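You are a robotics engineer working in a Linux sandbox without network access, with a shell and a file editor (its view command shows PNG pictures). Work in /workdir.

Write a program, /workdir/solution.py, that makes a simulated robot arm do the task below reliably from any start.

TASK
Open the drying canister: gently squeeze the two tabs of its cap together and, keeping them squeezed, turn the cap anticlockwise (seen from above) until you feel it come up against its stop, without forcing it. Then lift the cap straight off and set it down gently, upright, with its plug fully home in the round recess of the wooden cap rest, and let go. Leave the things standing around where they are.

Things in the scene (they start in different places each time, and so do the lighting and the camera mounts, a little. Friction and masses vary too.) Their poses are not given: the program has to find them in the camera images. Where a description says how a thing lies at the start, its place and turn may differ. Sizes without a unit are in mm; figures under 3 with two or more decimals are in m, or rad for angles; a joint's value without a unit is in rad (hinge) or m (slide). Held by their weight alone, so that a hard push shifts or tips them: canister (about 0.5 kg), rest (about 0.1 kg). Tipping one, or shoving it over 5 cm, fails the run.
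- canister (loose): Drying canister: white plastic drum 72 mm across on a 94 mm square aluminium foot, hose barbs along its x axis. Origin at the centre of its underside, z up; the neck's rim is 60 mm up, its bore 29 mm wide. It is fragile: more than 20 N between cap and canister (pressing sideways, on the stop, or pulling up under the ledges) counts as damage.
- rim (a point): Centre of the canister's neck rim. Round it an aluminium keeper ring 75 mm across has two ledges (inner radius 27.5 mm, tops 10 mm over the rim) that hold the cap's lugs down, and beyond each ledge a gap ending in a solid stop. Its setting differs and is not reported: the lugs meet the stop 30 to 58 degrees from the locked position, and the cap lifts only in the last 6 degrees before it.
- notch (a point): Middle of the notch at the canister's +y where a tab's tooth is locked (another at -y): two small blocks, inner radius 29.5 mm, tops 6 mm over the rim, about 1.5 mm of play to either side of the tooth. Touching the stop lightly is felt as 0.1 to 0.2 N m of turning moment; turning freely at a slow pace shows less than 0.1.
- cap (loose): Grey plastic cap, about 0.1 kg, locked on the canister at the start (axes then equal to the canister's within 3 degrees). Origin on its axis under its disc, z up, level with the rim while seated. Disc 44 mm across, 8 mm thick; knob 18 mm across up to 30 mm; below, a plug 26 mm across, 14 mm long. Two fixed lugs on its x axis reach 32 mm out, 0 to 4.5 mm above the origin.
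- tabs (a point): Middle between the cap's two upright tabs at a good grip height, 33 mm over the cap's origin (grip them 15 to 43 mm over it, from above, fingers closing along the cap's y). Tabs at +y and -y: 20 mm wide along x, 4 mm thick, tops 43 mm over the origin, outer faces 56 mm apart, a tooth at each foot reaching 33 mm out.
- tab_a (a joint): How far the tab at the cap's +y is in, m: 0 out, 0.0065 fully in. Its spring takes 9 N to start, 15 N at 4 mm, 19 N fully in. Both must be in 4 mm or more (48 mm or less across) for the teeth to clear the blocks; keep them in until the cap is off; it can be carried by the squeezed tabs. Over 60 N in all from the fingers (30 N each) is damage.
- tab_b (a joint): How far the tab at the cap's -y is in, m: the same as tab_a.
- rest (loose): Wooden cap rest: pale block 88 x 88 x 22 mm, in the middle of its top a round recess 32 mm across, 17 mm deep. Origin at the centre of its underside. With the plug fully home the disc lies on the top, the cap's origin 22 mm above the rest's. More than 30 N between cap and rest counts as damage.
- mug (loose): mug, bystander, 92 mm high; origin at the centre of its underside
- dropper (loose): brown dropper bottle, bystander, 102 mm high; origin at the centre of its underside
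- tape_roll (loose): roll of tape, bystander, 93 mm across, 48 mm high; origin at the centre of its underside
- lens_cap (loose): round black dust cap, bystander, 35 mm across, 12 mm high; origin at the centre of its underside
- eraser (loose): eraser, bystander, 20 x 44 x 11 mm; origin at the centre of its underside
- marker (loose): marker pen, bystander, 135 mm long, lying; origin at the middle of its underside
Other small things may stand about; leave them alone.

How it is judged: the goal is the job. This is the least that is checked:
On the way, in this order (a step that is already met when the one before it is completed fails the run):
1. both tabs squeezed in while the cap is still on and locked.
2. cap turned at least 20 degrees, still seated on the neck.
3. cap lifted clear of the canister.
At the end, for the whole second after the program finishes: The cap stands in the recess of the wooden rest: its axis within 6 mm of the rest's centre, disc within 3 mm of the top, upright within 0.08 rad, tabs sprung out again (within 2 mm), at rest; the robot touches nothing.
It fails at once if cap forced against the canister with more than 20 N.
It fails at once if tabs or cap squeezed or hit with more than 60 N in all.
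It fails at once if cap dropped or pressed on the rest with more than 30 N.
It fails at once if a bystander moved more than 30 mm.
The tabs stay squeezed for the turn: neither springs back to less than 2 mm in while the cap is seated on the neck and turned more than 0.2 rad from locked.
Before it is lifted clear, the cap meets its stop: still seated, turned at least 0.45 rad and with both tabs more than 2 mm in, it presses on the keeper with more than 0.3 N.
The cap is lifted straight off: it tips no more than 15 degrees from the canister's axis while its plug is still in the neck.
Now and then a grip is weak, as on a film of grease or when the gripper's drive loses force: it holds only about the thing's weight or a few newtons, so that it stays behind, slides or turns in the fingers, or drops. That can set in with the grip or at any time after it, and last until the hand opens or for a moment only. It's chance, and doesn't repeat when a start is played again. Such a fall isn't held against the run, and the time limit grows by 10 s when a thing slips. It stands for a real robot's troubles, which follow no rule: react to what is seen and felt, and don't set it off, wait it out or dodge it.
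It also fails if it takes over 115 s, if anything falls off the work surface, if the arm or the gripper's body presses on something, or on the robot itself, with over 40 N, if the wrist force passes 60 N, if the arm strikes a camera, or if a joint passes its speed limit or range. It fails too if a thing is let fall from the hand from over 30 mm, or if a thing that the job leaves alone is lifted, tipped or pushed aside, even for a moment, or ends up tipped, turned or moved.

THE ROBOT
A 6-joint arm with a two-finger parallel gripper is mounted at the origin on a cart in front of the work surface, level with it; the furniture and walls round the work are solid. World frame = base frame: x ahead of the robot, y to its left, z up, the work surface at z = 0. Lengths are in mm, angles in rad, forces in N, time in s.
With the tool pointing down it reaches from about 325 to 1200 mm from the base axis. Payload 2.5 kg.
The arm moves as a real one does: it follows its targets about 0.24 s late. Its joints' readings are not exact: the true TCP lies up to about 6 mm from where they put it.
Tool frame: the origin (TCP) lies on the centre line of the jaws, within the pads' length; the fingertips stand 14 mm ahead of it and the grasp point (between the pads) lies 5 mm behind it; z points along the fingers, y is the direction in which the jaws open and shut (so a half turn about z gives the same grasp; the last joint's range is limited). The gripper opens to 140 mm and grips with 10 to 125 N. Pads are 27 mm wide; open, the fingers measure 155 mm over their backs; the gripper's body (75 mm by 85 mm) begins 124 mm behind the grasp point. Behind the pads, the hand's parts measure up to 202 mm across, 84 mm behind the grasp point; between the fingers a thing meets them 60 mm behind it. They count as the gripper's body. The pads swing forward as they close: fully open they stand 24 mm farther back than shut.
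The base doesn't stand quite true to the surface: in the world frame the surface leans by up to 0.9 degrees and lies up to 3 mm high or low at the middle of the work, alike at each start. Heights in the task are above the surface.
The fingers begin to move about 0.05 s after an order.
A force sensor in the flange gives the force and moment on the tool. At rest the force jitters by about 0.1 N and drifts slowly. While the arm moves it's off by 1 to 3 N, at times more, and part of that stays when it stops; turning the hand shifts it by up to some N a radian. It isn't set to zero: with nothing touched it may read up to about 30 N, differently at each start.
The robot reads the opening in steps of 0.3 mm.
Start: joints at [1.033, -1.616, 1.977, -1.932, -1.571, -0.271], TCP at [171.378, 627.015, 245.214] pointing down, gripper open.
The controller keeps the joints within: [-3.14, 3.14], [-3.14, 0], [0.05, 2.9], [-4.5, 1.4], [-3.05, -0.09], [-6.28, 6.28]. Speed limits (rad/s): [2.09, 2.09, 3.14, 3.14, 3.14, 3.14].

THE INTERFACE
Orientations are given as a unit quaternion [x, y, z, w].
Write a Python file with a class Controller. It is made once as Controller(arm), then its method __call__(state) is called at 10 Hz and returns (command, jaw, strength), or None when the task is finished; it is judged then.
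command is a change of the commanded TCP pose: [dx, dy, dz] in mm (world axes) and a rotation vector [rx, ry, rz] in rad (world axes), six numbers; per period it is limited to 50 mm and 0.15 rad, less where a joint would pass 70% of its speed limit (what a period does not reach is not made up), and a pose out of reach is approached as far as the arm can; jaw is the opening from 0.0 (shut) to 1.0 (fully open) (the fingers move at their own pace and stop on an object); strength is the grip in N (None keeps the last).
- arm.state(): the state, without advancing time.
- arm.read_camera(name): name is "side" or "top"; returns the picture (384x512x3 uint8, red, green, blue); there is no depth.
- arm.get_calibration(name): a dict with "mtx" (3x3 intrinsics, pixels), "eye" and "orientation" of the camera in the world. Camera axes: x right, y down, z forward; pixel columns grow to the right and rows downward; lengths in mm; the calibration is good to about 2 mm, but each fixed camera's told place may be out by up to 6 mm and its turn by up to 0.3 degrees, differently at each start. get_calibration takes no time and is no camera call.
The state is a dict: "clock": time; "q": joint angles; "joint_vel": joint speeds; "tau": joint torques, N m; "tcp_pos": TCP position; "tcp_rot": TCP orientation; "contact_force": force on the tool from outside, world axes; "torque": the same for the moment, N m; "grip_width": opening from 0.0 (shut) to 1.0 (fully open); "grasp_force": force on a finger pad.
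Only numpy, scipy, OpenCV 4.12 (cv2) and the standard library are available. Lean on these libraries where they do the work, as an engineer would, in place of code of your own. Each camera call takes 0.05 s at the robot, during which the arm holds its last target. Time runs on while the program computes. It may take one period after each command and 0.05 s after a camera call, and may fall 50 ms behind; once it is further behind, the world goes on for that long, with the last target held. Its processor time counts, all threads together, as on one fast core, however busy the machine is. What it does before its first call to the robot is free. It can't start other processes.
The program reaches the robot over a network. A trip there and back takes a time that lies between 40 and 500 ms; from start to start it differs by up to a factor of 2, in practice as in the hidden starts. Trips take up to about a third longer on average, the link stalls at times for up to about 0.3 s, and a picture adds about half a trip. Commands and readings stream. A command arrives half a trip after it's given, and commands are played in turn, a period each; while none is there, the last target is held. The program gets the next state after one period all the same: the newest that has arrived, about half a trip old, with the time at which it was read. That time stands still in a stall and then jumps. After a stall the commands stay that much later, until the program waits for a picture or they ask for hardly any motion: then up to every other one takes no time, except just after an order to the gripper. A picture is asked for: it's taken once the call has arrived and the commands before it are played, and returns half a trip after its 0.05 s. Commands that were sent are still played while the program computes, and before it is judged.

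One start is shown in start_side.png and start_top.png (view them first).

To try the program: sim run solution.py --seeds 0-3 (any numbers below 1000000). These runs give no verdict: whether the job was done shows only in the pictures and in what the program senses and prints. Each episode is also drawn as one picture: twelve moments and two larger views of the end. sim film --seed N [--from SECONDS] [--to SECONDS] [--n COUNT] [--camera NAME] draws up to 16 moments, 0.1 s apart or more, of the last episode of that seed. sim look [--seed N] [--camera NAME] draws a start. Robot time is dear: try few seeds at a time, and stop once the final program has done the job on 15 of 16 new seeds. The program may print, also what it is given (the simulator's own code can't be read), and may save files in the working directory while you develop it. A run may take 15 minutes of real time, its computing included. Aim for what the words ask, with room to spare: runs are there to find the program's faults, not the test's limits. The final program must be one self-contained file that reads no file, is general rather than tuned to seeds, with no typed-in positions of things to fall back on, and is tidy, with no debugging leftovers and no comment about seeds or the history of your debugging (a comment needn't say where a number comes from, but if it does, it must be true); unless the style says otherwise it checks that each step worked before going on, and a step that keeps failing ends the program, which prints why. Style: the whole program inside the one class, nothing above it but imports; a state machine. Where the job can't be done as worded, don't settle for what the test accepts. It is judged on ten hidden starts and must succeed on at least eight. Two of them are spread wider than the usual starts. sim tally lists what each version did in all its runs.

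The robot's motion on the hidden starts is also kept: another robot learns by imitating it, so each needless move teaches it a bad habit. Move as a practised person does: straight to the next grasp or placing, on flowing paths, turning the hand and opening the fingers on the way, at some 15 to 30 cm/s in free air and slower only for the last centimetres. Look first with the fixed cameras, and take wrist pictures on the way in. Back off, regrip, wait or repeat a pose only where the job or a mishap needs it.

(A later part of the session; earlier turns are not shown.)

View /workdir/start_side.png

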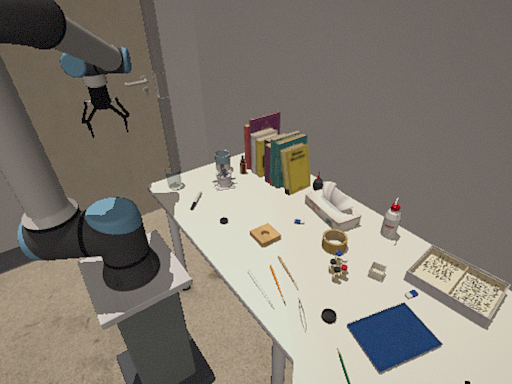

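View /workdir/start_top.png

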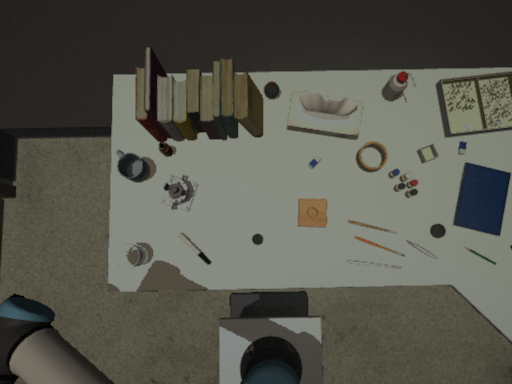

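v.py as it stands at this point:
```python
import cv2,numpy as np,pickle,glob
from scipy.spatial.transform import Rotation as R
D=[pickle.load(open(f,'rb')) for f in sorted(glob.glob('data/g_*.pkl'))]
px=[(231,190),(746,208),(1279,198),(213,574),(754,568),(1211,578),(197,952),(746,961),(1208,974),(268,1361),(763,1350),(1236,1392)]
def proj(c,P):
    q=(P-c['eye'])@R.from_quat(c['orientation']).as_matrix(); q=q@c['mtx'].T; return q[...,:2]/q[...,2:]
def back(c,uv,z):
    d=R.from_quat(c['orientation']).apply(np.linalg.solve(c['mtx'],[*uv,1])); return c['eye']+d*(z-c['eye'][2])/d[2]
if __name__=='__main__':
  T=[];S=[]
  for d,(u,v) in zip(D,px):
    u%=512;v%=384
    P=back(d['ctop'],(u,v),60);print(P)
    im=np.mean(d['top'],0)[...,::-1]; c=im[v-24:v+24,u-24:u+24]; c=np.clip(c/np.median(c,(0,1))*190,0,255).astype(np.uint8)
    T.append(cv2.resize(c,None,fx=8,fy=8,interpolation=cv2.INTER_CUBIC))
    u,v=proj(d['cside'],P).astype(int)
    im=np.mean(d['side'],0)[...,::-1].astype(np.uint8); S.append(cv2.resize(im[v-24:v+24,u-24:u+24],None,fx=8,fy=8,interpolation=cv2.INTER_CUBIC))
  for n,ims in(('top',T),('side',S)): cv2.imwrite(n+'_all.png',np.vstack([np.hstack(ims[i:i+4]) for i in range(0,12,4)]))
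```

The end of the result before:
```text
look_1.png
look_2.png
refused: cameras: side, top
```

```bash
cd /workdir; cat > vis.py <<'E'
import cv2,numpy as np,time
from scipy.optimize import least_squares, minimize
from scipy.spatial.transform import Rotation as R
from v import D,px,back
def proj(c,P):
    q=(P-c['eye'])@c['P']; return q[...,:2]/q[...,2:]
def prep(c): c['P']=R.from_quat(c['orientation']).as_matrix()@c['mtx'].T
def disc(r,n=20): a=np.arange(n)*2*np.pi/n; return r*np.c_[np.cos(a),np.sin(a)]
def box(x0,x1,y0,y1): return np.array([[x0,y0],[x1,y0],[x1,y1],[x0,y1]],float)
def model(g):
    # layer, outline, z0,z1, side, top
    m=[(0,box(-47,47,-47,47),0,g['foot'],1,2),(1,disc(36),g['foot'],g['ring0'],3,3),(2,disc(37.5),g['ring0'],g['ring1'],1,4),(3,disc(22),60,68,5,6),(4,disc(9),68,90,5,7)]
    for s in(1,-1):
        m+=[(1,s*box(36,g['barb'],-g['br'],g['br']),g['bz']-g['br'],g['bz']+g['br'],8,8),(4,s*box(-10,10,24,28),62,103,9,10),(2.5,s*box(20,g['lug'],-4,4),60,64.5,5,6),(2.5,s*box(-g['tw'],g['tw'],20,g['tooth']),60,65,5,6)]
    return m
G=dict(foot=6,ring0=56,ring1=66,barb=58,br=4,bz=32,lug=27.5,tw=4,tooth=32)
SS=5
def cover(c,m,pose,o,n,nc=11):
    x,y,z,a=pose; Rm=np.array([[np.cos(a),np.sin(a)],[-np.sin(a),np.cos(a)]])
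    lab=np.zeros((n*SS,n*SS),np.uint8); L=[]
    for l,p,z0,z1,s,t in m:
        w=p@Rm+(x,y); L.append((l,-np.linalg.norm(w.mean(0)-c['eye'][:2]),w,z0+z,z1+z,s,t))
    for l,_,w,z0,z1,s,t in sorted(L,key=lambda e:e[:2]):
        k=len(w); P=np.c_[np.vstack([w,w]),np.repeat([z0,z1],k)]
        u=np.round(((proj(c,P)-o+.5)*SS-.5)*16).astype(np.int32)
        cv2.fillConvexPoly(lab,cv2.convexHull(u),s,8,4); cv2.fillConvexPoly(lab,u[k:],t,8,4)
    A=np.stack([cv2.resize(cv2.compare(lab,i,cv2.CMP_EQ),(n,n),interpolation=cv2.INTER_AREA) for i in range(nc)],-1).astype(np.float32)/255
    return cv2.GaussianBlur(A,(0,0),.55).reshape(-1,nc)
def resid(c,im,m,pose,o,n,full=False):
    A=cover(c,m,pose,o,n); b=im[o[1]:o[1]+n,o[0]:o[0]+n].reshape(-1,3); b=b/np.median(b,0)
    w=np.ones((len(b),1))
    for i in range(3):
        Aw=A*w; col=np.linalg.solve(Aw.T@A+.01*np.eye(A.shape[1]),Aw.T@b); r=A@col-b
        e=(r**2).mean(1,keepdims=True)/.08**2; w=1/(1+e)
    if full: return A@col,b,col
    return np.log1p(e).mean()
if __name__=='__main__':
  out=[];poses=[]
  for d,(u,v) in zip(D,px):
    u%=512;v%=384;c=d['ctop'];prep(c);prep(d['cside']);im=np.mean(d['top'],0);P=back(c,(u,v),60);o=np.array([u-24,v-24]);m=model(G)
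    t=time.time()
    best=min(((resid(c,im,m,(P[0]+dx,P[1]+dy,0,a),o,48),P[0]+dx,P[1]+dy,a) for a in np.radians(np.arange(-90,90,10)) for dx in(-4,0,4) for dy in(-4,0,4)))
    x0=np.array([best[1],best[2],best[3]*40])
    r=minimize(lambda p:resid(c,im,m,(p[0],p[1],0,p[2]/40),o,48),x0,method='Nelder-Mead',options=dict(initial_simplex=x0+np.vstack([np.zeros(3),3*np.eye(3)]),xatol=.1,fatol=1))
    p=r.x;pose=(p[0],p[1],0,p[2]/40);poses.append(pose)
    f,b,col=resid(c,im,m,pose,o,48,True)
    print(np.round(p[:2],1),np.degrees(pose[3]).round(1),round(r.fun,3),r.nfev,round(time.time()-t,2),col.mean(1).round(2))
    out.append(cv2.resize(np.clip(np.hstack([b.reshape(48,48,3),f.reshape(48,48,3)])[...,::-1]*190,0,255).astype(np.uint8),None,fx=5,fy=5,interpolation=cv2.INTER_CUBIC))
  np.save('poses.npy',poses)
  cv2.imwrite('z.png',np.vstack([np.hstack(out[i:i+3]) for i in range(0,12,3)]))
E
OMP_NUM_THREADS=1 python3 vis.py
```

View /workdir/z.png

```text
[536.7 115.4] 24.9 0.283 44 0.51 [1.01 0.42 0.81 0.37 0.8  0.1  0.51 0.5  0.4  0.15 0.46]
[498.4 112.7] -29.2 0.623 53 0.53 [ 1.01 -0.79  0.71  0.53  0.84  0.02  0.47  0.51  0.5   0.14  0.47]
[522.9  44.8] 2.5 0.216 45 0.51 [ 1.   -0.02  0.97  0.6   0.93  0.12  0.68  0.61  0.52  0.22  0.52]
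[569.6 196.6] -34.0 0.324 45 0.5 [1.   0.17 0.93 0.41 0.99 0.12 0.51 0.5  0.52 0.19 0.49]
[600.   74.5] -28.4 0.17 52 0.51 [1.   0.23 0.97 0.59 0.96 0.1  0.63 0.6  0.53 0.21 0.59]
[549.5 262.1] -16.9 0.2 44 0.49 [1.   0.08 0.98 0.74 0.97 0.21 0.64 0.6  0.6  0.25 0.67]
[563.4 226.3] -10.9 0.192 42 0.49 [1.   0.18 0.97 0.6  0.95 0.27 0.71 0.67 0.59 0.38 0.59]
[537.2  84.9] -19.9 0.181 54 0.6 [ 1.   -0.03  0.96  0.64  0.95  0.05  0.57  0.54  0.47  0.24  0.44]
[515.9 267.7] 14.5 0.225 52 0.5 [1.   0.12 0.97 0.5  0.95 0.13 0.71 0.67 0.57 0.23 0.5 ]
[502.4  18.6] 14.1 0.287 46 0.5 [ 1.   -0.37  0.92  0.32  0.92 -0.12  0.71  0.65  0.47  0.13  0.61]
[526.2  36.4] -24.7 0.217 45 0.49 [1.   0.04 0.95 0.89 0.95 0.33 0.59 0.56 0.54 0.44 0.48]
[403.4 179.1] -33.1 0.746 48 0.48 [ 1.14 -0.76  0.76  0.62  0.93 -0.02  0.44  0.48  0.55  0.25  0.35]
```

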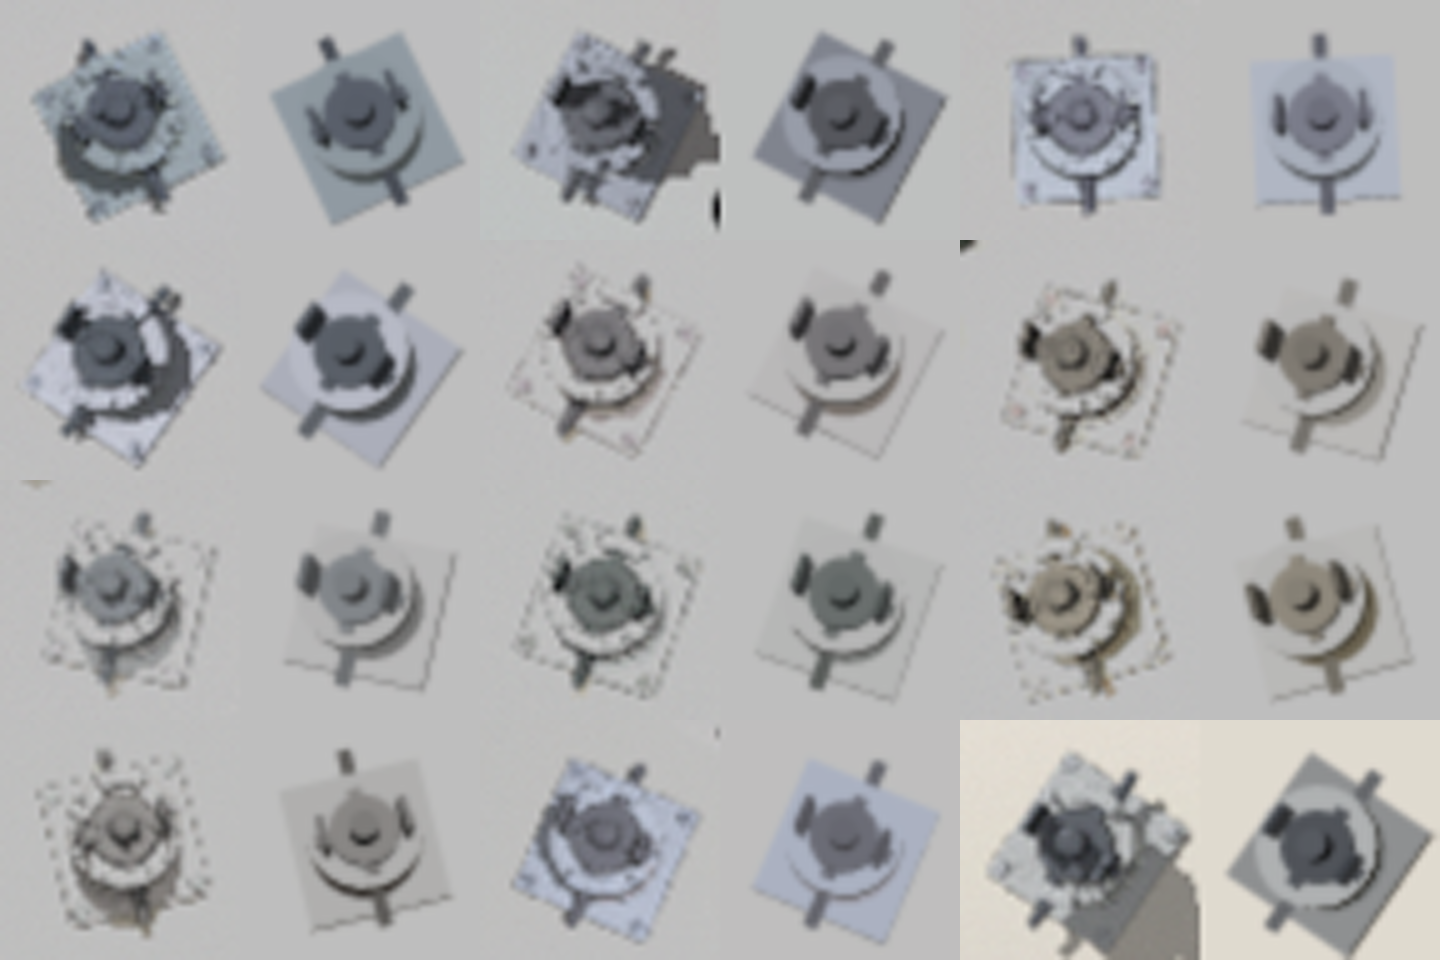

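```bash
cd /workdir; cat > vis2.py <<'E'
import cv2,numpy as np,time
from scipy.optimize import least_squares, minimize
from vis import *
def model(g):
    m=[(0,box(-47,47,-47,47),0,g['foot'],1,2),(1,disc(36),g['foot'],g['ring0'],3,3),(2,disc(37.5),g['ring0'],g['ring1'],13,4),(3,disc(22),60,68,5,6),(4,disc(9),68,90,5,7)]
    for s in(1,-1):
        m+=[(1,s*box(36,g['barb'],-g['br'],g['br']),g['bz']-g['br'],g['bz']+g['br'],8,8),(4,s*box(-10,10,24,28),62,103,9,10),(2.5,s*box(20,g['lug'],-g['lw'],g['lw']),60,64.5,5,6),(2.5,s*box(-g['tw'],g['tw'],20,g['tooth']),60,65,5,6)]
    return m
G.update(lw=4)
def cover(c,m,pose,o,n,nc=14):
    x,y,a,sx,sy=pose; Rm=np.array([[np.cos(a),np.sin(a)],[-np.sin(a),np.cos(a)]])
    lab=np.zeros((n*SS,n*SS),np.uint8); L=[]
    for l,p,z0,z1,s,t in m:
        w=p@Rm+(x,y); k=len(w);L.append((l,-np.linalg.norm(w.mean(0)-c['eye'][:2]),np.c_[np.vstack([w,w]),np.repeat([z0,z1],k)],s,t))
    pix=lambda P:np.round(((proj(c,P)-o+.5)*SS-.5)*16).astype(np.int32)
    L.sort(key=lambda e:e[:2])
    for i,(l,_,P,s,t) in enumerate(L):
        u=pix(P);cv2.fillConvexPoly(lab,cv2.convexHull(u),s,8,4); cv2.fillConvexPoly(lab,u[len(P)//2:],t,8,4)
        if i==0:
            sh=np.zeros_like(lab)
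            for e in L: cv2.fillConvexPoly(sh,cv2.convexHull(pix(e[2]+np.outer(e[2][:,2],[sx,sy,-1]))),1,8,4)
            lab[(sh>0)&(lab==0)]=11;lab[(sh>0)&(lab==2)]=12
    A=np.stack([cv2.resize(cv2.compare(lab,i,cv2.CMP_EQ),(n,n),interpolation=cv2.INTER_AREA) for i in range(nc)],-1).astype(np.float32)/255
    return cv2.GaussianBlur(A,(0,0),G.get('blur',.55)).reshape(-1,nc)
PR=np.array([1,.3,.95,.55,.95,.15,.6,.6,.5,.2,.5,.75,.7,.3])
def resid(c,im,m,pose,o,n,full=False):
    A=cover(c,m,pose,o,n); b=im[o[1]:o[1]+n,o[0]:o[0]+n].reshape(-1,3); b=b/np.percentile(b,65,axis=0)
    w=np.ones((len(b),1))
    for i in range(3):
        Aw=A*w; col=np.linalg.solve(Aw.T@A+.3*np.eye(A.shape[1]),Aw.T@b+.3*PR[:,None]); r=A@col-b
        e=(r**2).mean(1,keepdims=True)/.08**2; w=1/(1+e)
    if full: return A@col,b,col
    return np.log1p(e).mean()
S=np.array([1,1,40,30,30])
def nm(f,x0,st,tol=.1): return minimize(f,x0,method='Nelder-Mead',options=dict(initial_simplex=x0+np.vstack([np.zeros(len(x0)),np.diag(st*np.ones(len(x0)))]),xatol=tol,fatol=1))
if __name__=='__main__':
  P0=np.load('poses.npy'); items=[]
  for d,(u,v),p in zip(D,px,P0):
    u%=512;v%=384;c=d['ctop'];prep(c);im=np.mean(d['top'],0);o=np.array([u-24,v-24]);m=model(G)
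    _,sx,sy=min((resid(c,im,m,(p[0],p[1],p[3],sx,sy),o,48),sx,sy) for sx in np.arange(-.9,1,.3) for sy in np.arange(-.9,1,.3))
    items.append([c,im,o,np.array([p[0],p[1],p[3],sx,sy])])
  for it in range(3):
    m=model(G);out=[]
    for e in items:
      c,im,o,p=e
      r=nm(lambda q:resid(c,im,m,q/S,o,48),p*S,2.);e[3]=p=r.x/S
      f,b,col=resid(c,im,m,p,o,48,True)
      print(np.round(p[:2],1),np.degrees(p[2]).round(1),p[3:].round(2),round(r.fun,3),r.nfev,col.mean(1).round(2) if it==2 else '')
      out.append(cv2.resize(np.clip(np.hstack([b.reshape(48,48,3),f.reshape(48,48,3)])[...,::-1]*190,0,255).astype(np.uint8),None,fx=5,fy=5,interpolation=cv2.INTER_CUBIC))
    if it==2:break
    for rep in range(2):
     for k in G:
      st=3 if k in('ring0','ring1','bz','foot') else 1
      def f(v): return sum(resid(c,im,model({**G,k:v}),p,o,48) for c,im,o,p in items)
      G[k]=min([G[k]+st*i for i in(-2,-1,-.5,0,.5,1,2)],key=f)
    print(G)
  np.save('poses2.npy',[e[3] for e in items])
  cv2.imwrite('z.png',np.vstack([np.hstack(out[i:i+3]) for i in range(0,12,3)]))
E
OMP_NUM_THREADS=1 python3 vis2.py
```

View /workdir/z.png

```text
[536.7 115.4] 24.9 [ 0.91 -0.89] 0.281 84 
[498.6 113.7] -29.0 [-0.01 -0.47] 0.478 84 
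[522.9  44.8] 2.4 [-0.85  0.01] 0.202 88 
[569.9 196.4] -34.0 [ 0.08 -0.09] 0.309 111 
[599.4  74.5] -29.2 [ 0.03 -0.01] 0.153 66 
[549.5 262. ] -17.0 [0.01 0.05] 0.184 82 
[563.4 226.3] -10.9 [-0.    0.01] 0.176 63 
[537.2  84.9] -19.9 [ 0.   -0.01] 0.172 97 
[515.8 268. ] 15.2 [ 0.05 -0.03] 0.207 75 
[502.8  18.8] 14.4 [-0.26  0.01] 0.276 76 
[526.1  36.3] -24.8 [-0.59 -0.85] 0.2 75 
[404.7 180.2] -32.7 [-0.62 -0.58] 0.368 68 
{'foot': 6, 'ring0': 44, 'ring1': 70.5, 'barb': 56.5, 'br': 4, 'bz': 27.5, 'lug': 27.0, 'tw': 6, 'tooth': 34.5, 'lw': 5}
[536.7 115.4] 25.0 [ 0.92 -0.88] 0.272 68 
[498.8 113.4] -28.6 [-0.   -0.47] 0.462 58 
[522.9  44.8] 2.4 [-0.85  0.01] 0.191 66 
[569.8 196.4] -33.9 [ 0.11 -0.13] 0.285 70 
[599.4  74.5] -29.3 [0.03 0.01] 0.144 82 
[549.5 262. ] -16.9 [0.02 0.1 ] 0.17 67 
[563.4 226.3] -10.9 [0.   0.01] 0.172 60 
[537.2  84.9] -19.9 [ 0.   -0.01] 0.162 65 
[515.9 268. ] 15.2 [ 0.05 -0.01] 0.198 77 
[502.9  18.7] 14.5 [-0.25  0.02] 0.265 79 
[526.4  36.6] -25.1 [-0.57 -0.84] 0.196 78 
[404.8 180.3] -32.7 [-0.58 -0.57] 0.341 61 
{'foot': 6, 'ring0': 45.5, 'ring1': 70.5, 'barb': 56.5, 'br': 4, 'bz': 27.5, 'lug': 27.0, 'tw': 6, 'tooth': 34.5, 'lw': 5}
[536.7 115.4] 25.0 [ 0.93 -0.88] 0.272 77 [1.   0.35 0.96 0.4  0.81 0.11 0.51 0.5  0.38 0.18 0.47 1.   0.81 0.39]
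[498.8 113.3] -28.6 [-0.   -0.46] 0.462 74 [1.   0.21 1.09 0.39 0.84 0.05 0.46 0.51 0.48 0.11 0.55 0.51 0.71 0.27]
[522.9  44.8] 2.5 [-0.85  0.01] 0.191 77 [1.   0.26 0.51 0.64 0.94 0.14 0.67 0.6  0.48 0.24 0.54 1.   0.98 0.32]
[569.8 196.4] -33.8 [ 0.1  -0.13] 0.283 103 [1.   0.4  0.97 0.41 1.   0.11 0.51 0.5  0.49 0.19 0.47 0.5  0.93 0.36]
[599.4  74.5] -29.3 [0.03 0.01] 0.145 82 [1.   0.38 0.82 0.69 0.96 0.1  0.63 0.59 0.5  0.25 0.55 0.7  0.97 0.4 ]
[549.5 262. ] -16.9 [0.01 0.13] 0.17 106 [1.   0.4  0.64 0.79 0.98 0.22 0.65 0.6  0.56 0.26 0.65 0.88 0.98 0.37]
[563.4 226.3] -11.0 [0.02 0.01] 0.171 84 [1.   0.41 0.85 0.65 0.95 0.26 0.71 0.66 0.57 0.38 0.59 0.77 0.96 0.4 ]
[537.2  84.9] -19.9 [ 0.01 -0.01] 0.161 101 [1.   0.2  0.68 0.7  0.96 0.08 0.57 0.54 0.45 0.25 0.46 0.87 0.97 0.36]
[515.9 268. ] 15.2 [ 0.08 -0.01] 0.197 92 [1.   0.43 0.82 0.51 0.96 0.13 0.7  0.67 0.54 0.23 0.53 0.67 0.97 0.35]
[502.9  18.7] 14.5 [-0.25  0.01] 0.264 96 [ 1.    0.24  0.83  0.33  0.94 -0.11  0.71  0.66  0.44  0.17  0.61  0.68
  0.93  0.25]
[526.4  36.6] -25.1 [-0.54 -0.83] 0.196 61 [1.   0.17 0.55 0.84 0.95 0.3  0.59 0.56 0.51 0.43 0.49 1.   0.96 0.53]
[404.7 180.3] -32.8 [-0.58 -0.55] 0.34 86 [1.01 0.08 1.13 0.45 0.84 0.   0.38 0.45 0.47 0.16 0.51 0.62 0.68 0.31]
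```

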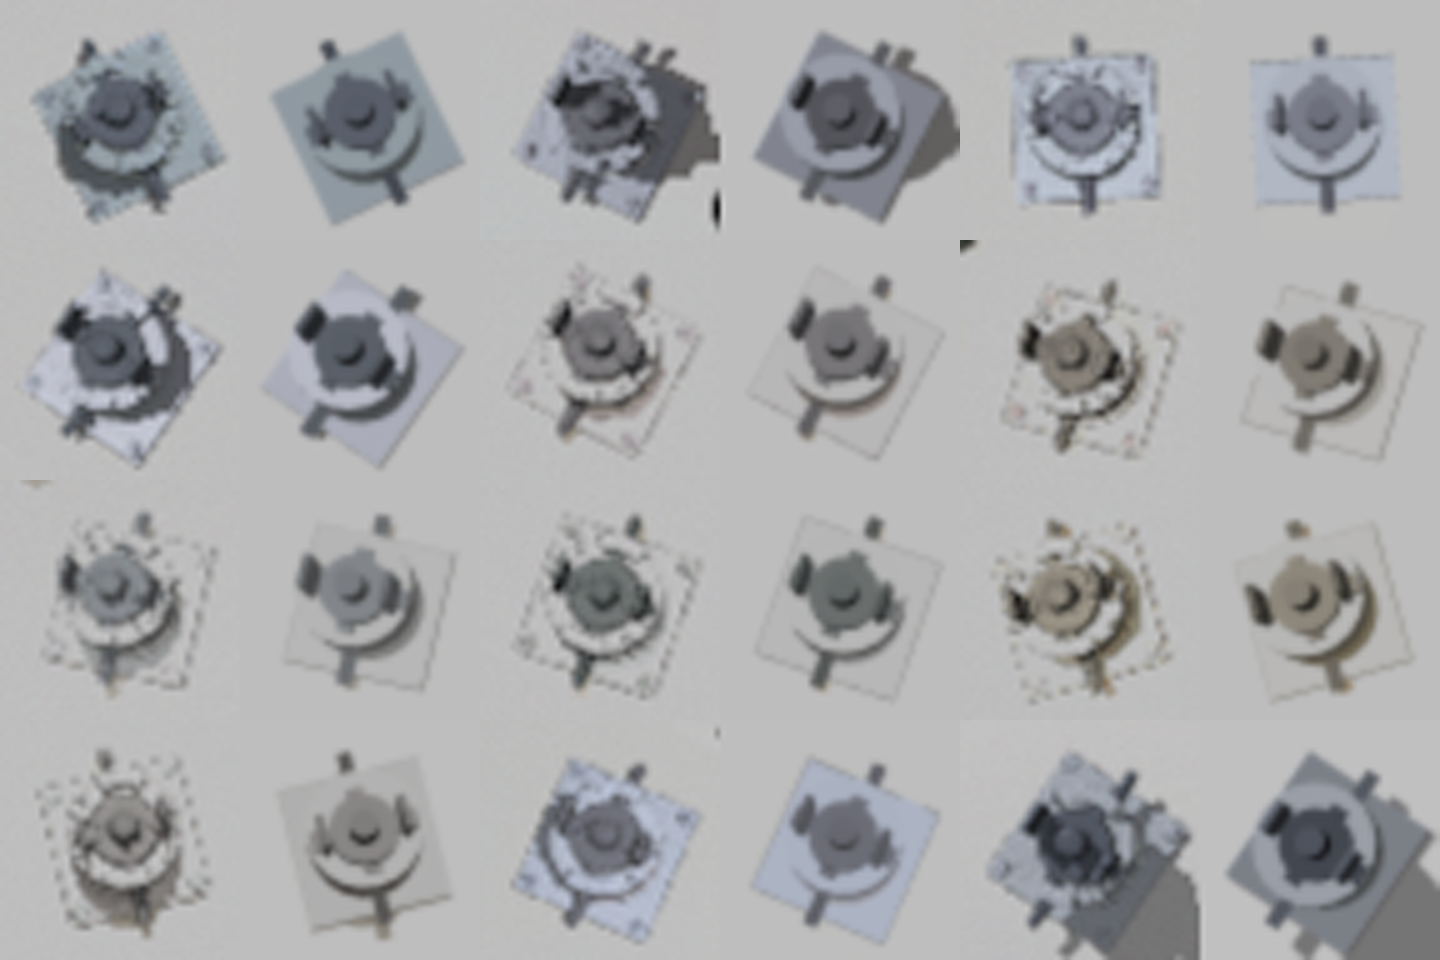

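```bash
cd /workdir; cat > eye.py <<'E'
import cv2, numpy as np
from scipy.optimize import minimize
from scipy.spatial.transform import Rotation
class Eye:
    @staticmethod
    def view(image, cal):
        return dict(image=np.asarray(image,np.float32), eye=np.asarray(cal["eye"], float),
                    rays=Rotation.from_quat(cal["orientation"]).as_matrix() @ np.asarray(cal["mtx"]).T, shift=np.zeros(2))
    @staticmethod
    def project(view, points):
        p = (points - view["eye"]) @ view["rays"]
        return p[..., :2] / p[..., 2:] + view["shift"]
    @staticmethod
    def prism(outline, z0, z1):
        return np.c_[np.vstack([outline, outline]), np.repeat([z0, z1], len(outline))]
    def disc(s, r, z0, z1):
        a = np.linspace(0, 2*np.pi, 20, endpoint=False)
        return s.prism(r*np.c_[np.cos(a), np.sin(a)], z0, z1)
    def box(s, x0,x1,y0,y1,z0,z1):
        return s.prism(np.array([[x0,y0],[x1,y0],[x1,y1],[x0,y1]],float), z0, z1)
    def canister_model(s):
        parts=[(0,s.box(-47,47,-47,47,0,6),1,2),(1,s.disc(36,6,50),3,3),(2,s.disc(37.5,50,69),11,4),(4,s.disc(22,60,68),5,6),(5,s.disc(9,68,90),5,7)]
        for k in (1,-1):
            parts+=[(1,s.box(36*k,56.5*k,-4,4,24,32),8,8),(3,s.box(20*k,27*k,-5,5,60,64.5),5,6),(3,s.box(-6,6,20*k,33*k,60,65),5,6),(5,s.box(-10,10,24*k,28*k,62,103),9,10)]
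        grey=[1,.35,.93,.55,.93,.15,.6,.58,.5,.22,.53,.4]
        return dict(parts=parts,shades=np.outer(grey,np.ones(3)),centre=45,symmetry=np.pi)
    def rest_model(s):
        parts=[(0,s.box(-44,44,-44,44,0,22),1,2),(1,s.disc(16,22,22),3,3),(2,s.disc(14.5,5,5),4,4)]
        return dict(parts=parts,shades=np.array([[1,1,1],[.5,.35,.2],[1.02,.78,.45],[.5,.35,.2],[1.02,.78,.45]]),centre=20,symmetry=np.pi/2)
    def render(s, view, model, pose, corner, size):
        fine=5
        turn=Rotation.from_rotvec([0,0,pose[3]]).as_matrix().T
        placed=[(l,p@turn+pose[:3],a,b) for l,p,a,b in model["parts"]]
        placed.sort(key=lambda e:(e[0],-np.linalg.norm(e[1].mean(0)-view["eye"])))
        labels=np.zeros((size*fine,)*2,np.uint8)
        for _,p,side,top in placed:
            px=np.round(((s.project(view,p)-corner+.5)*fine-.5)*16).astype(np.int32)
            cv2.fillConvexPoly(labels,cv2.convexHull(px),side,cv2.LINE_8,4)
            cv2.fillConvexPoly(labels,px[len(px)//2:],top,cv2.LINE_8,4)
        cover=np.dstack([cv2.resize(cv2.compare(labels,i,cv2.CMP_EQ),(size,size),interpolation=cv2.INTER_AREA) for i in range(len(model["shades"]))])
        return cv2.GaussianBlur(cover.astype(np.float32)/255,(0,0),.55)
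    def window(s, view, point, size):
        u=s.project(view,point)
        corner=np.round(u-size/2).astype(int)
        patch=cv2.getRectSubPix(view["image"][...,0].copy(),(1,1),(0,0))
        pad=cv2.copyMakeBorder(view["image"],200,200,200,200,cv2.BORDER_REPLICATE)
        x,y=corner+200
        wide=pad[y-10:y+size+10,x-10:x+size+10]
        return corner, wide[10:-10,10:-10]/np.percentile(wide.reshape(-1,3),70,axis=0).astype(np.float32)
    def misfit(s, view, model, pose, corner, patch, full=False):
        cover=s.render(view,model,pose,corner,len(patch)).reshape(patch.size//3,-1)
        seen=patch.reshape(-1,3); w=np.ones((len(seen),1))
        for _ in range(3):
            a=(cover*w).T
            shades=np.linalg.solve(a@cover+.3*np.eye(len(a)),a@seen+.3*model["shades"])
            e=((cover@shades-seen)**2).mean(1,keepdims=True)/.08**2
            w=1/(1+e)
        if full: return (cover@shades).reshape(patch.shape),shades
        return np.log1p(e).mean()
    @staticmethod
    def descend(cost,n,step):
        r=minimize(cost,np.zeros(n),method="Nelder-Mead",options=dict(initial_simplex=np.vstack([np.zeros(n),step*np.eye(n)]),xatol=step/20,fatol=1))
        return r.x,r.fun
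    def candidates(s, view, feature, height, inner, ring, count):
        step=3.
        x,y=np.meshgrid(np.arange(300,850,step),np.arange(-550,550,step),indexing='ij')
        pts=np.dstack([x,y,np.full_like(x,height)])
        uv=s.project(view,pts).astype(np.float32)
        flat=cv2.remap(feature,uv,None,cv2.INTER_LINEAR,borderMode=cv2.BORDER_REPLICATE)
        g=np.arange(-30,31)*step; r=np.hypot(*np.meshgrid(g,g))
        a=r<inner; b=(r>ring[0])&(r<ring[1])
        resp=cv2.filter2D(flat,-1,a/a.sum()-b/b.sum())
        peaks=np.argwhere(resp==cv2.dilate(resp,np.ones((21,21))))
        peaks=sorted(peaks,key=lambda p:-resp[tuple(p)])[:count]
        return [pts[tuple(p)]*[1,1,0] for p in peaks]
    def match(s, view, model, spots):
        res=[]
        for spot in spots:
            corner,patch=s.window(view,spot+[0,0,model["centre"]],52)
            best=(-1,None)
            for yaw in np.arange(-model["symmetry"]/2,model["symmetry"]/2,np.pi/15):
                t=(s.render(view,model,np.r_[spot,yaw],corner+5,42)@model["shades"]).astype(np.float32)
                _,score,_,at=cv2.minMaxLoc(cv2.matchTemplate(patch,t,cv2.TM_CCOEFF_NORMED))
                if score>best[0]: best=(score,yaw,np.array(at)-5)
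            score,yaw,d=best
            J=s.project(view,spot+np.eye(3)[:2])-s.project(view,spot)
            res.append((score,np.r_[spot[:2]+d@np.linalg.inv(J),0,yaw]))
        return sorted(res,key=lambda e:-e[0])
    def refine(s,view,model,pose):
        corner,patch=s.window(view,pose[:3]+[0,0,model["centre"]],48)
        B=np.array([[1,0,0,0],[0,1,0,0],[0,0,0,1/40]])
        d,c=s.descend(lambda d:s.misfit(view,model,pose+d@B,corner,patch),3,2.5)
        return pose+d@B,c
    def find(s,view,verbose=False):
        im=view["image"]
        dark=-np.log(np.clip(im.mean(2),20,None))
        lv=np.percentile(im.mean(2),85)
        dark=-np.clip(im.mean(2)/lv,.55,1.1)
        warm=np.log((im[...,0]+10)/(im[...,2]+10))
        out=[]
        for model,spots in((s.canister_model(),s.candidates(view,dark,68,20,(26,37),14)),(s.rest_model(),s.candidates(view,warm,22,40,(64,80),6))):
            m=s.match(view,model,spots)
            pose,c=s.refine(view,model,m[0][1])
            if verbose: print('  ',[round(e[0],2) for e in m[:3]],'rank',np.argmin([np.linalg.norm(p[:2]-pose[:2]) for p in spots]),pose[:2].round(1),np.degrees(pose[3]).round(1),round(c,2))
            out.append(pose)
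        return out
if __name__=='__main__':
    from v import D; import time
    e=Eye();out=[]
    for d in D:
        t=time.time();v=e.view(d['top'][0],d['ctop']);P=e.find(v,True);print(round(time.time()-t,2))
        vs=e.view(d['side'][0],d['cside']);row=[]
        for vv,m,p in((v,e.rest_model(),P[1]),(vs,e.rest_model(),P[1]),(vs,e.canister_model(),P[0])):
            c,pa=e.window(vv,p[:3]+[0,0,m['centre']],48)
            if vv is vs:
                def f(dd): vs['shift']=dd; return e.misfit(vs,m,p,c,pa)
                g=min(((i,j) for i in range(-4,5) for j in range(-4,5)),key=lambda x:f(np.array(x)))
                dd,cc=e.descend(lambda x:f(x+g),2,.7);print('      side',(dd+g).round(2),round(cc,2));f(dd+g)
            f_,sh=e.misfit(vv,m,p,c,pa,True);row+=[pa,f_];vs['shift']=np.zeros(2)
        out.append(np.hstack(row))
    cv2.imwrite('z.png',cv2.resize(np.clip(np.hstack([np.vstack(out[:6]),np.vstack(out[6:])])[...,::-1]*190,0,255).astype(np.uint8),None,fx=3.4,fy=3.4,interpolation=cv2.INTER_CUBIC))
E
OMP_NUM_THREADS=1 python3 eye.py
```

View /workdir/z.png

```text
   [0.64, 0.6, 0.54] rank 13 [ 861.8 -398.9] 42.4 0.88
   [0.92, 0.46, 0.44] rank 0 [ 593.2 -114.3] -4.9 0.11
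0.87
      side [2.95 1.09] 0.12
      side [ 13.23 -15.42] 1.05
   [0.76, 0.62, 0.51] rank 6 [353.  380.9] 88.4 0.32
   [0.85, 0.46, 0.46] rank 0 [ 646.8 -120. ] -25.5 0.21
0.85
      side [-1.25 -1.37] 0.51
      side [ -6.18 -20.07] 1.58
   [0.86, 0.67, 0.57] rank 8 [522.9  44.8] 2.5 0.21
   [0.93, 0.45, 0.45] rank 0 [ 537.2 -216.7] -19.6 0.16
0.78
      side [-0.2  -0.71] 0.14
      side [ 0.35 -0.24] 0.33
   [0.86, 0.82, 0.66] rank 3 [569.8 196.5] -33.6 0.31
   [0.92, 0.46, 0.45] rank 0 [553.2 -64.8] 12.9 0.09
0.8
      side [-1.52  0.78] 0.16
      side [-1.3   1.11] 1.0
   [0.95, 0.65, 0.64] rank 6 [599.3  74.6] -29.0 0.16
   [0.97, 0.49, 0.46] rank 1 [ 612.9 -223.6] -18.9 0.06
0.78
      side [ 1.41 -0.06] 0.42
      side [0.93 0.08] 0.97
   [0.93, 0.61, 0.6] rank 8 [549.4 262. ] -16.8 0.19
   [0.92, 0.48, 0.46] rank 0 [ 548.  -212.8] -26.3 0.1
0.73
      side [ 0. -1.] 0.12
      side [-0.93 -0.96] 1.09
   [0.68, 0.63, 0.61] rank 7 [599.9 386.8] 68.7 0.57
   [0.79, 0.46, 0.43] rank 0 [546.2 -53.6] -9.5 0.13
0.75
      side [-0.1 -1.8] 0.11
      side [-15.05  10.38] 1.15
   [0.94, 0.67, 0.6] rank 6 [537.2  84.9] -20.0 0.17
   [0.97, 0.46, 0.45] rank 0 [ 431.6 -141.8] 18.2 0.07
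0.8
      side [-1.95 -0.24] 0.22
      side [-1.33 -0.29] 0.47
   [0.62, 0.61, 0.59] rank 9 [563.4 420.4] 83.9 0.95
   [0.97, 0.48, 0.46] rank 0 [483.  -41.6] -7.5 0.08
0.82
      side [1.42 0.74] 0.09
      side [-12.79  12.73] 0.93
   [0.67, 0.57, 0.51] rank 10 [587.6 404.8] 63.4 0.85
   [0.96, 0.5, 0.46] rank 0 [ 487.7 -144.8] 24.0 0.09
0.79
      side [-3.12  0.84] 0.3
      side [ 9.31 11.12] 1.37
   [0.84, 0.61, 0.6] rank 3 [526.4  36.9] -25.1 0.21
   [0.91, 0.43, 0.42] rank 0 [577.4 -97.7] 19.5 0.13
0.78
      side [-1.   -1.09] 0.18
      side [-0.83 -0.71] 0.37
   [0.65, 0.56, 0.52] rank 1 [393.4 -43.5] -27.9 0.19
   [0.76, 0.46, 0.43] rank 0 [ 577.8 -148.8] -21.0 0.52
0.77
      side [ 1.39 -2.51] 0.29
      side [-6.64 -2.1 ] 0.28
```

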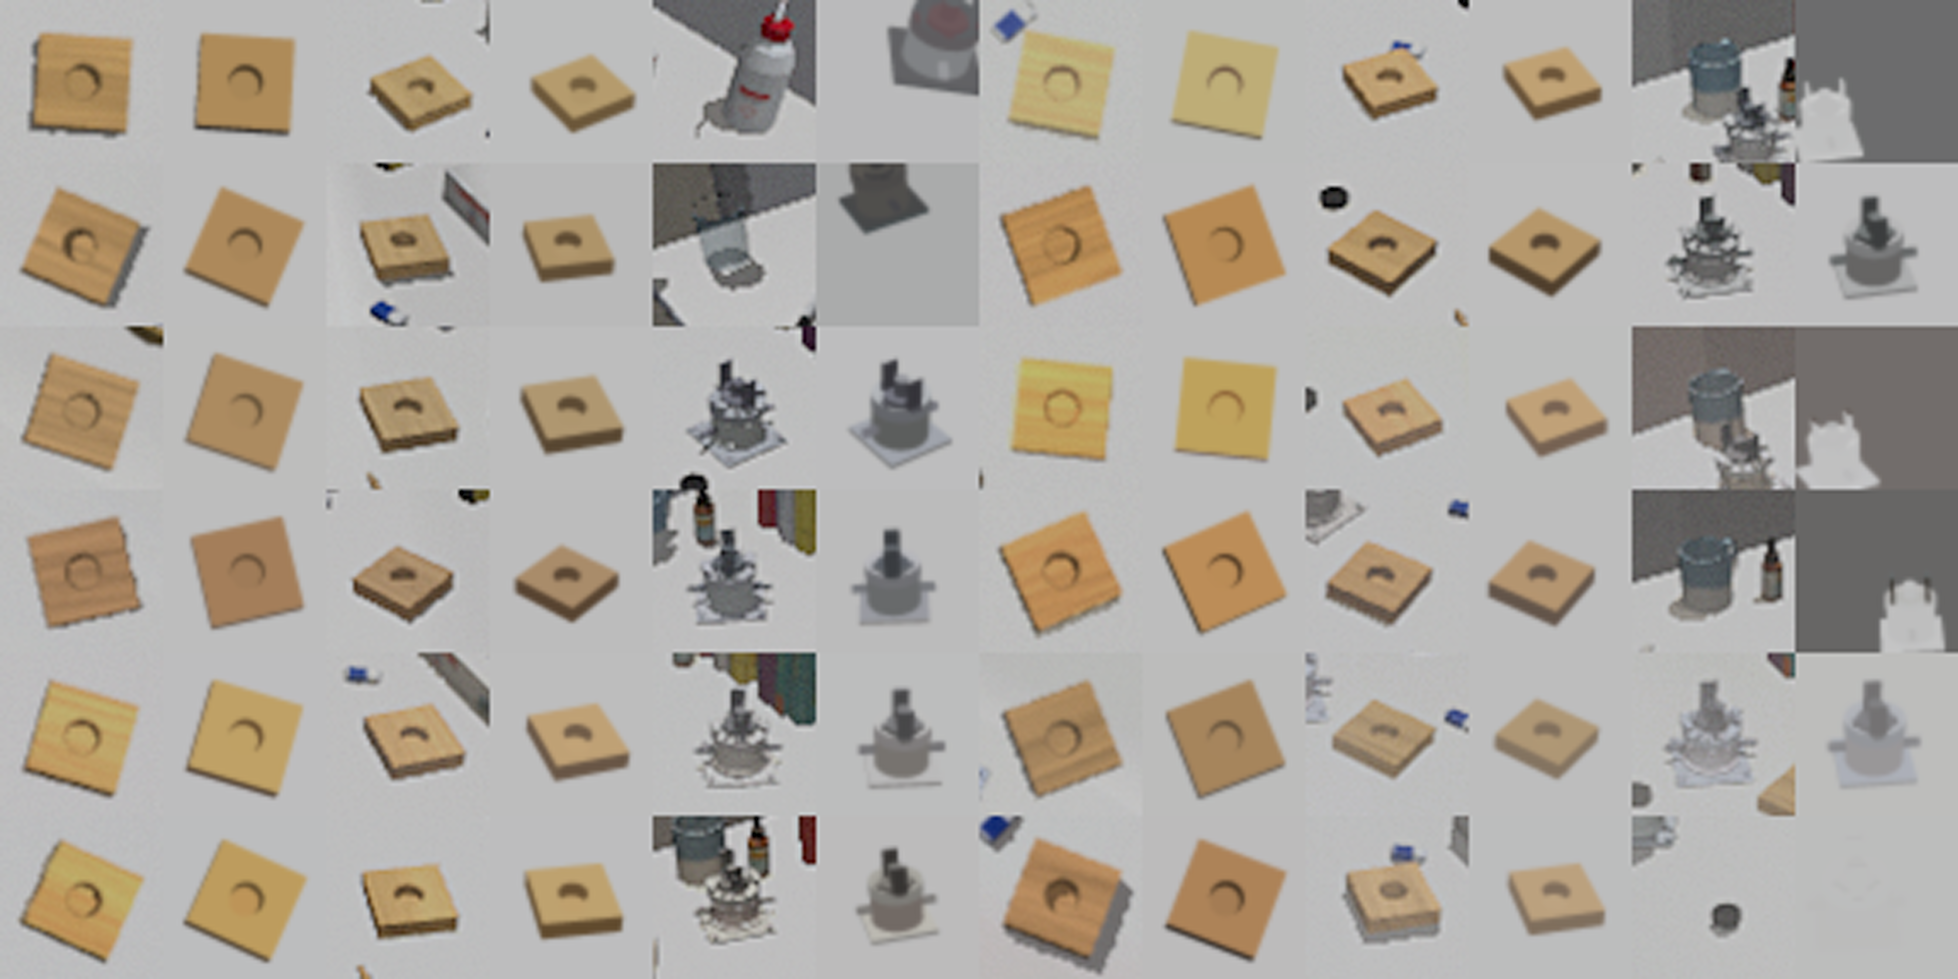

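```bash
cd /workdir; python3 - <<'E'
s=open('eye.py').read()
a=s.index('    def candidates'); b=s.index('    def refine')
s=s[:a]+'''    @staticmethod
    def detail(image):
        image=np.asarray(image,np.float32)
        return image-cv2.GaussianBlur(image,(0,0),s_SIG[0])
    def back_project(s,view,pixel,z):
        ray=np.linalg.solve(view["rays"].T,np.r_[pixel-view["shift"],1])
        return view["eye"]+ray*(z-view["eye"][2])/ray[2]
    def match(s, view, model, spot, yaws, reach):
        size=40
        middle=spot+[0,0,model["centre"]]
        corner,patch=s.window(view,middle,size+2*reach)
        patch=s.detail(patch)
        best=(-1,0,0)
        for yaw in yaws:
            t=s.detail(s.render(view,model,np.r_[spot,yaw],corner+reach,size)@model["shades"])
            _,score,_,at=cv2.minMaxLoc(cv2.matchTemplate(patch,t,cv2.TM_CCOEFF_NORMED))
            if score>best[0]: best=(score,yaw,np.array(at)-reach)
        return best
    def search(s,top,side,model):
        yaws=np.arange(-model["symmetry"]/2,model["symmetry"]/2,np.pi/15)
        up=np.array([0,0,model["centre"]])
        def hit(spot,yaws,reach):
            score,yaw,d=s.match(top,model,spot,yaws,reach)
            return score,s.back_project(top,s.project(top,spot+up)+d,up[2])-up,yaw
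        hits=[hit(np.array([x,y,0.]),yaws,32) for x in (380,560,740) for y in range(-450,451,180)]
        hits=[hit(p,y+np.array([-.1,0,.1]),3) for _,p,y in sorted(hits,key=lambda e:-e[0])[:6]]
        hits=[(sc,s.match(side,model,p,[y],5)[0],p,y) for sc,p,y in hits]
        return sorted(hits,key=lambda e:-e[0]-.5*e[1])
'''+s[b:]
a=s.index('    def find'); b=s.index("if __name__")
s=s[:a]+'''    def find(s,view,side,verbose=False):
        out=[]
        for model in(s.canister_model(),s.rest_model()):
            m=s.search(view,side,model)
            pose,c=s.refine(view,model,np.r_[m[0][2],m[0][3]])
            if verbose: print('  ',[(round(e[0],2),round(e[1],2)) for e in m if e is m[0] or np.linalg.norm(e[2]-m[0][2])>40][:3],pose[:2].round(1),np.degrees(pose[3]).round(1),round(c,2))
            out.append(pose)
        return out
'''+s[b:]
s=s.replace("P=e.find(v,True)","P=e.find(v,e.view(d['side'][0],d['cside']),True)").replace("class Eye:","import os\ns_SIG=[float(os.environ.get('SIG',4))]\nclass Eye:")
s=s.replace('        patch=cv2.getRectSubPix(view["image"][...,0].copy(),(1,1),(0,0))\n','')
open('eye.py','w').write(s)
E
for s in 2.5 5; do SIG=$s OMP_NUM_THREADS=1 python3 eye.py | grep -v side; done
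```

```text
   [(0.6, 0.59), (0.36, 0.2), (0.26, 0.22)] [536.4 115.7] 24.7 0.28
   [(0.81, 0.88), (0.36, 0.42), (0.35, 0.43)] [ 593.3 -114.4] -5.7 0.11
1.61
   [(0.59, 0.53), (0.29, 0.25), (0.26, 0.28)] [498.9 112.7] -28.3 0.61
   [(0.65, 0.67), (0.58, 0.2), (0.5, 0.32)] [ 646.7 -120. ] -25.7 0.21
1.6
   [(0.67, 0.65), (0.27, 0.29), (0.31, 0.13)] [523.   44.7] 2.4 0.21
   [(0.87, 0.88), (0.55, 0.32), (0.55, 0.13)] [ 537.2 -216.6] -19.4 0.16
1.66
   [(0.68, 0.46), (0.43, 0.19), (0.3, 0.18)] [569.8 196.1] -33.0 0.31
   [(0.82, 0.9), (0.54, 0.16), (0.45, 0.32)] [553.2 -65. ] 12.9 0.09
1.72
   [(0.77, 0.56), (0.31, 0.32), (0.29, 0.16)] [599.3  74.9] -29.0 0.16
   [(0.83, 0.77), (0.51, 0.34), (0.54, 0.23)] [ 612.9 -223.8] -19.2 0.06
1.67
   [(0.78, 0.37), (0.39, 0.12), (0.33, 0.15)] [549.4 261.7] -17.0 0.19
   [(0.88, 0.92), (0.47, 0.35), (0.54, 0.18)] [ 547.9 -212.5] -26.2 0.1
1.54
   [(0.76, 0.44), (0.36, 0.16), (0.32, 0.17)] [563.8 226.3] -10.5 0.19
   [(0.73, 0.87), (0.52, 0.23), (0.47, 0.32)] [546.2 -53.4] -9.6 0.13
1.6
   [(0.77, 0.61), (0.32, 0.33), (0.3, 0.25)] [537.3  84.8] -19.3 0.18
   [(0.85, 0.75), (0.59, 0.21), (0.5, 0.33)] [ 431.6 -141.7] 18.2 0.07
1.67
   [(0.72, 0.39), (0.34, 0.21), (0.27, 0.28)] [515.9 268.1] 15.6 0.21
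   [(0.87, 0.93), (0.51, 0.32), (0.53, 0.19)] [483.1 -41.5] -7.5 0.08
1.59
   [(0.63, 0.57), (0.32, 0.22), (0.28, 0.19)] [502.5  18.9] 13.1 0.29
   [(0.82, 0.86), (0.49, 0.38), (0.56, 0.18)] [ 487.6 -144.7] 23.6 0.09
1.72
   [(0.69, 0.58), (0.29, 0.33), (0.34, 0.09)] [526.6  36.8] -25.4 0.22
   [(0.83, 0.84), (0.54, 0.25), (0.48, 0.27)] [577.4 -98.1] 19.5 0.12
1.59
   [(0.67, 0.49), (0.35, 0.13), (0.25, 0.18)] [403.6 180.2] -32.5 0.67
   [(0.55, 0.46), (0.49, 0.34), (0.55, 0.19)] [ 577.9 -148.5] -21.2 0.53
1.64
   [(0.66, 0.68), (0.42, 0.28), (0.42, 0.2)] [536.4 115.7] 24.7 0.28
   [(0.87, 0.92), (0.41, 0.35), (0.36, 0.39)] [ 593.3 -114.4] -5.7 0.11
1.56
   [(0.62, 0.62), (0.4, 0.4), (0.42, 0.33)] [498.9 112.7] -28.3 0.61
   [(0.7, 0.73), (0.57, 0.2), (0.47, 0.36)] [ 646.7 -120. ] -25.7 0.21
1.56
   [(0.74, 0.76), (0.4, 0.35), (0.41, 0.33)] [523.   44.7] 2.4 0.21
   [(0.91, 0.91), (0.48, 0.33), (0.55, 0.15)] [ 537.2 -216.6] -19.4 0.16
1.6
   [(0.75, 0.51), (0.56, 0.29), (0.36, 0.18)] [569.8 196.1] -33.0 0.31
   [(0.88, 0.92), (0.54, 0.15), (0.42, 0.36)] [553.2 -65. ] 12.9 0.09
1.62
   [(0.83, 0.6), (0.39, 0.46), (0.39, 0.24)] [599.3  74.9] -29.0 0.16
   [(0.88, 0.77), (0.56, 0.27), (0.48, 0.38)] [ 612.9 -223.8] -19.2 0.06
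1.6
   [(0.84, 0.34), (0.42, 0.22), (0.4, 0.24)] [549.4 261.7] -17.0 0.19
   [(0.91, 0.94), (0.46, 0.39), (0.55, 0.18)] [ 547.9 -212.5] -26.2 0.1
1.6
   [(0.83, 0.44), (0.41, 0.34), (0.41, 0.27)] [563.7 226.5] -10.3 0.19
   [(0.7, 0.9), (0.48, 0.35), (0.53, 0.21)] [546.2 -53.4] -9.6 0.13
1.5
   [(0.84, 0.7), (0.38, 0.47), (0.43, 0.33)] [537.3  84.8] -19.3 0.18
   [(0.91, 0.75), (0.56, 0.24), (0.48, 0.39)] [ 431.6 -141.7] 18.2 0.07
1.52
   [(0.79, 0.46), (0.44, 0.38), (0.42, 0.33)] [515.9 268.1] 15.6 0.21
   [(0.92, 0.95), (0.55, 0.24), (0.47, 0.38)] [483.1 -41.5] -7.5 0.08
1.58
   [(0.7, 0.6), (0.43, 0.37), (0.35, 0.26)] [502.5  18.9] 13.1 0.29
   [(0.88, 0.9), (0.47, 0.43), (0.56, 0.14)] [ 487.6 -144.7] 23.6 0.09
1.66
   [(0.75, 0.67), (0.37, 0.46), (0.4, 0.24)] [526.6  36.8] -25.4 0.22
   [(0.88, 0.88), (0.54, 0.23), (0.42, 0.33)] [577.4 -98.1] 19.5 0.12
1.63
   [(0.73, 0.58), (0.45, 0.29), (0.37, 0.26)] [403.8 179.8] -33.2 0.65
   [(0.61, 0.6), (0.56, 0.18), (0.45, 0.36)] [ 577.9 -148.5] -21.2 0.53
1.61
```

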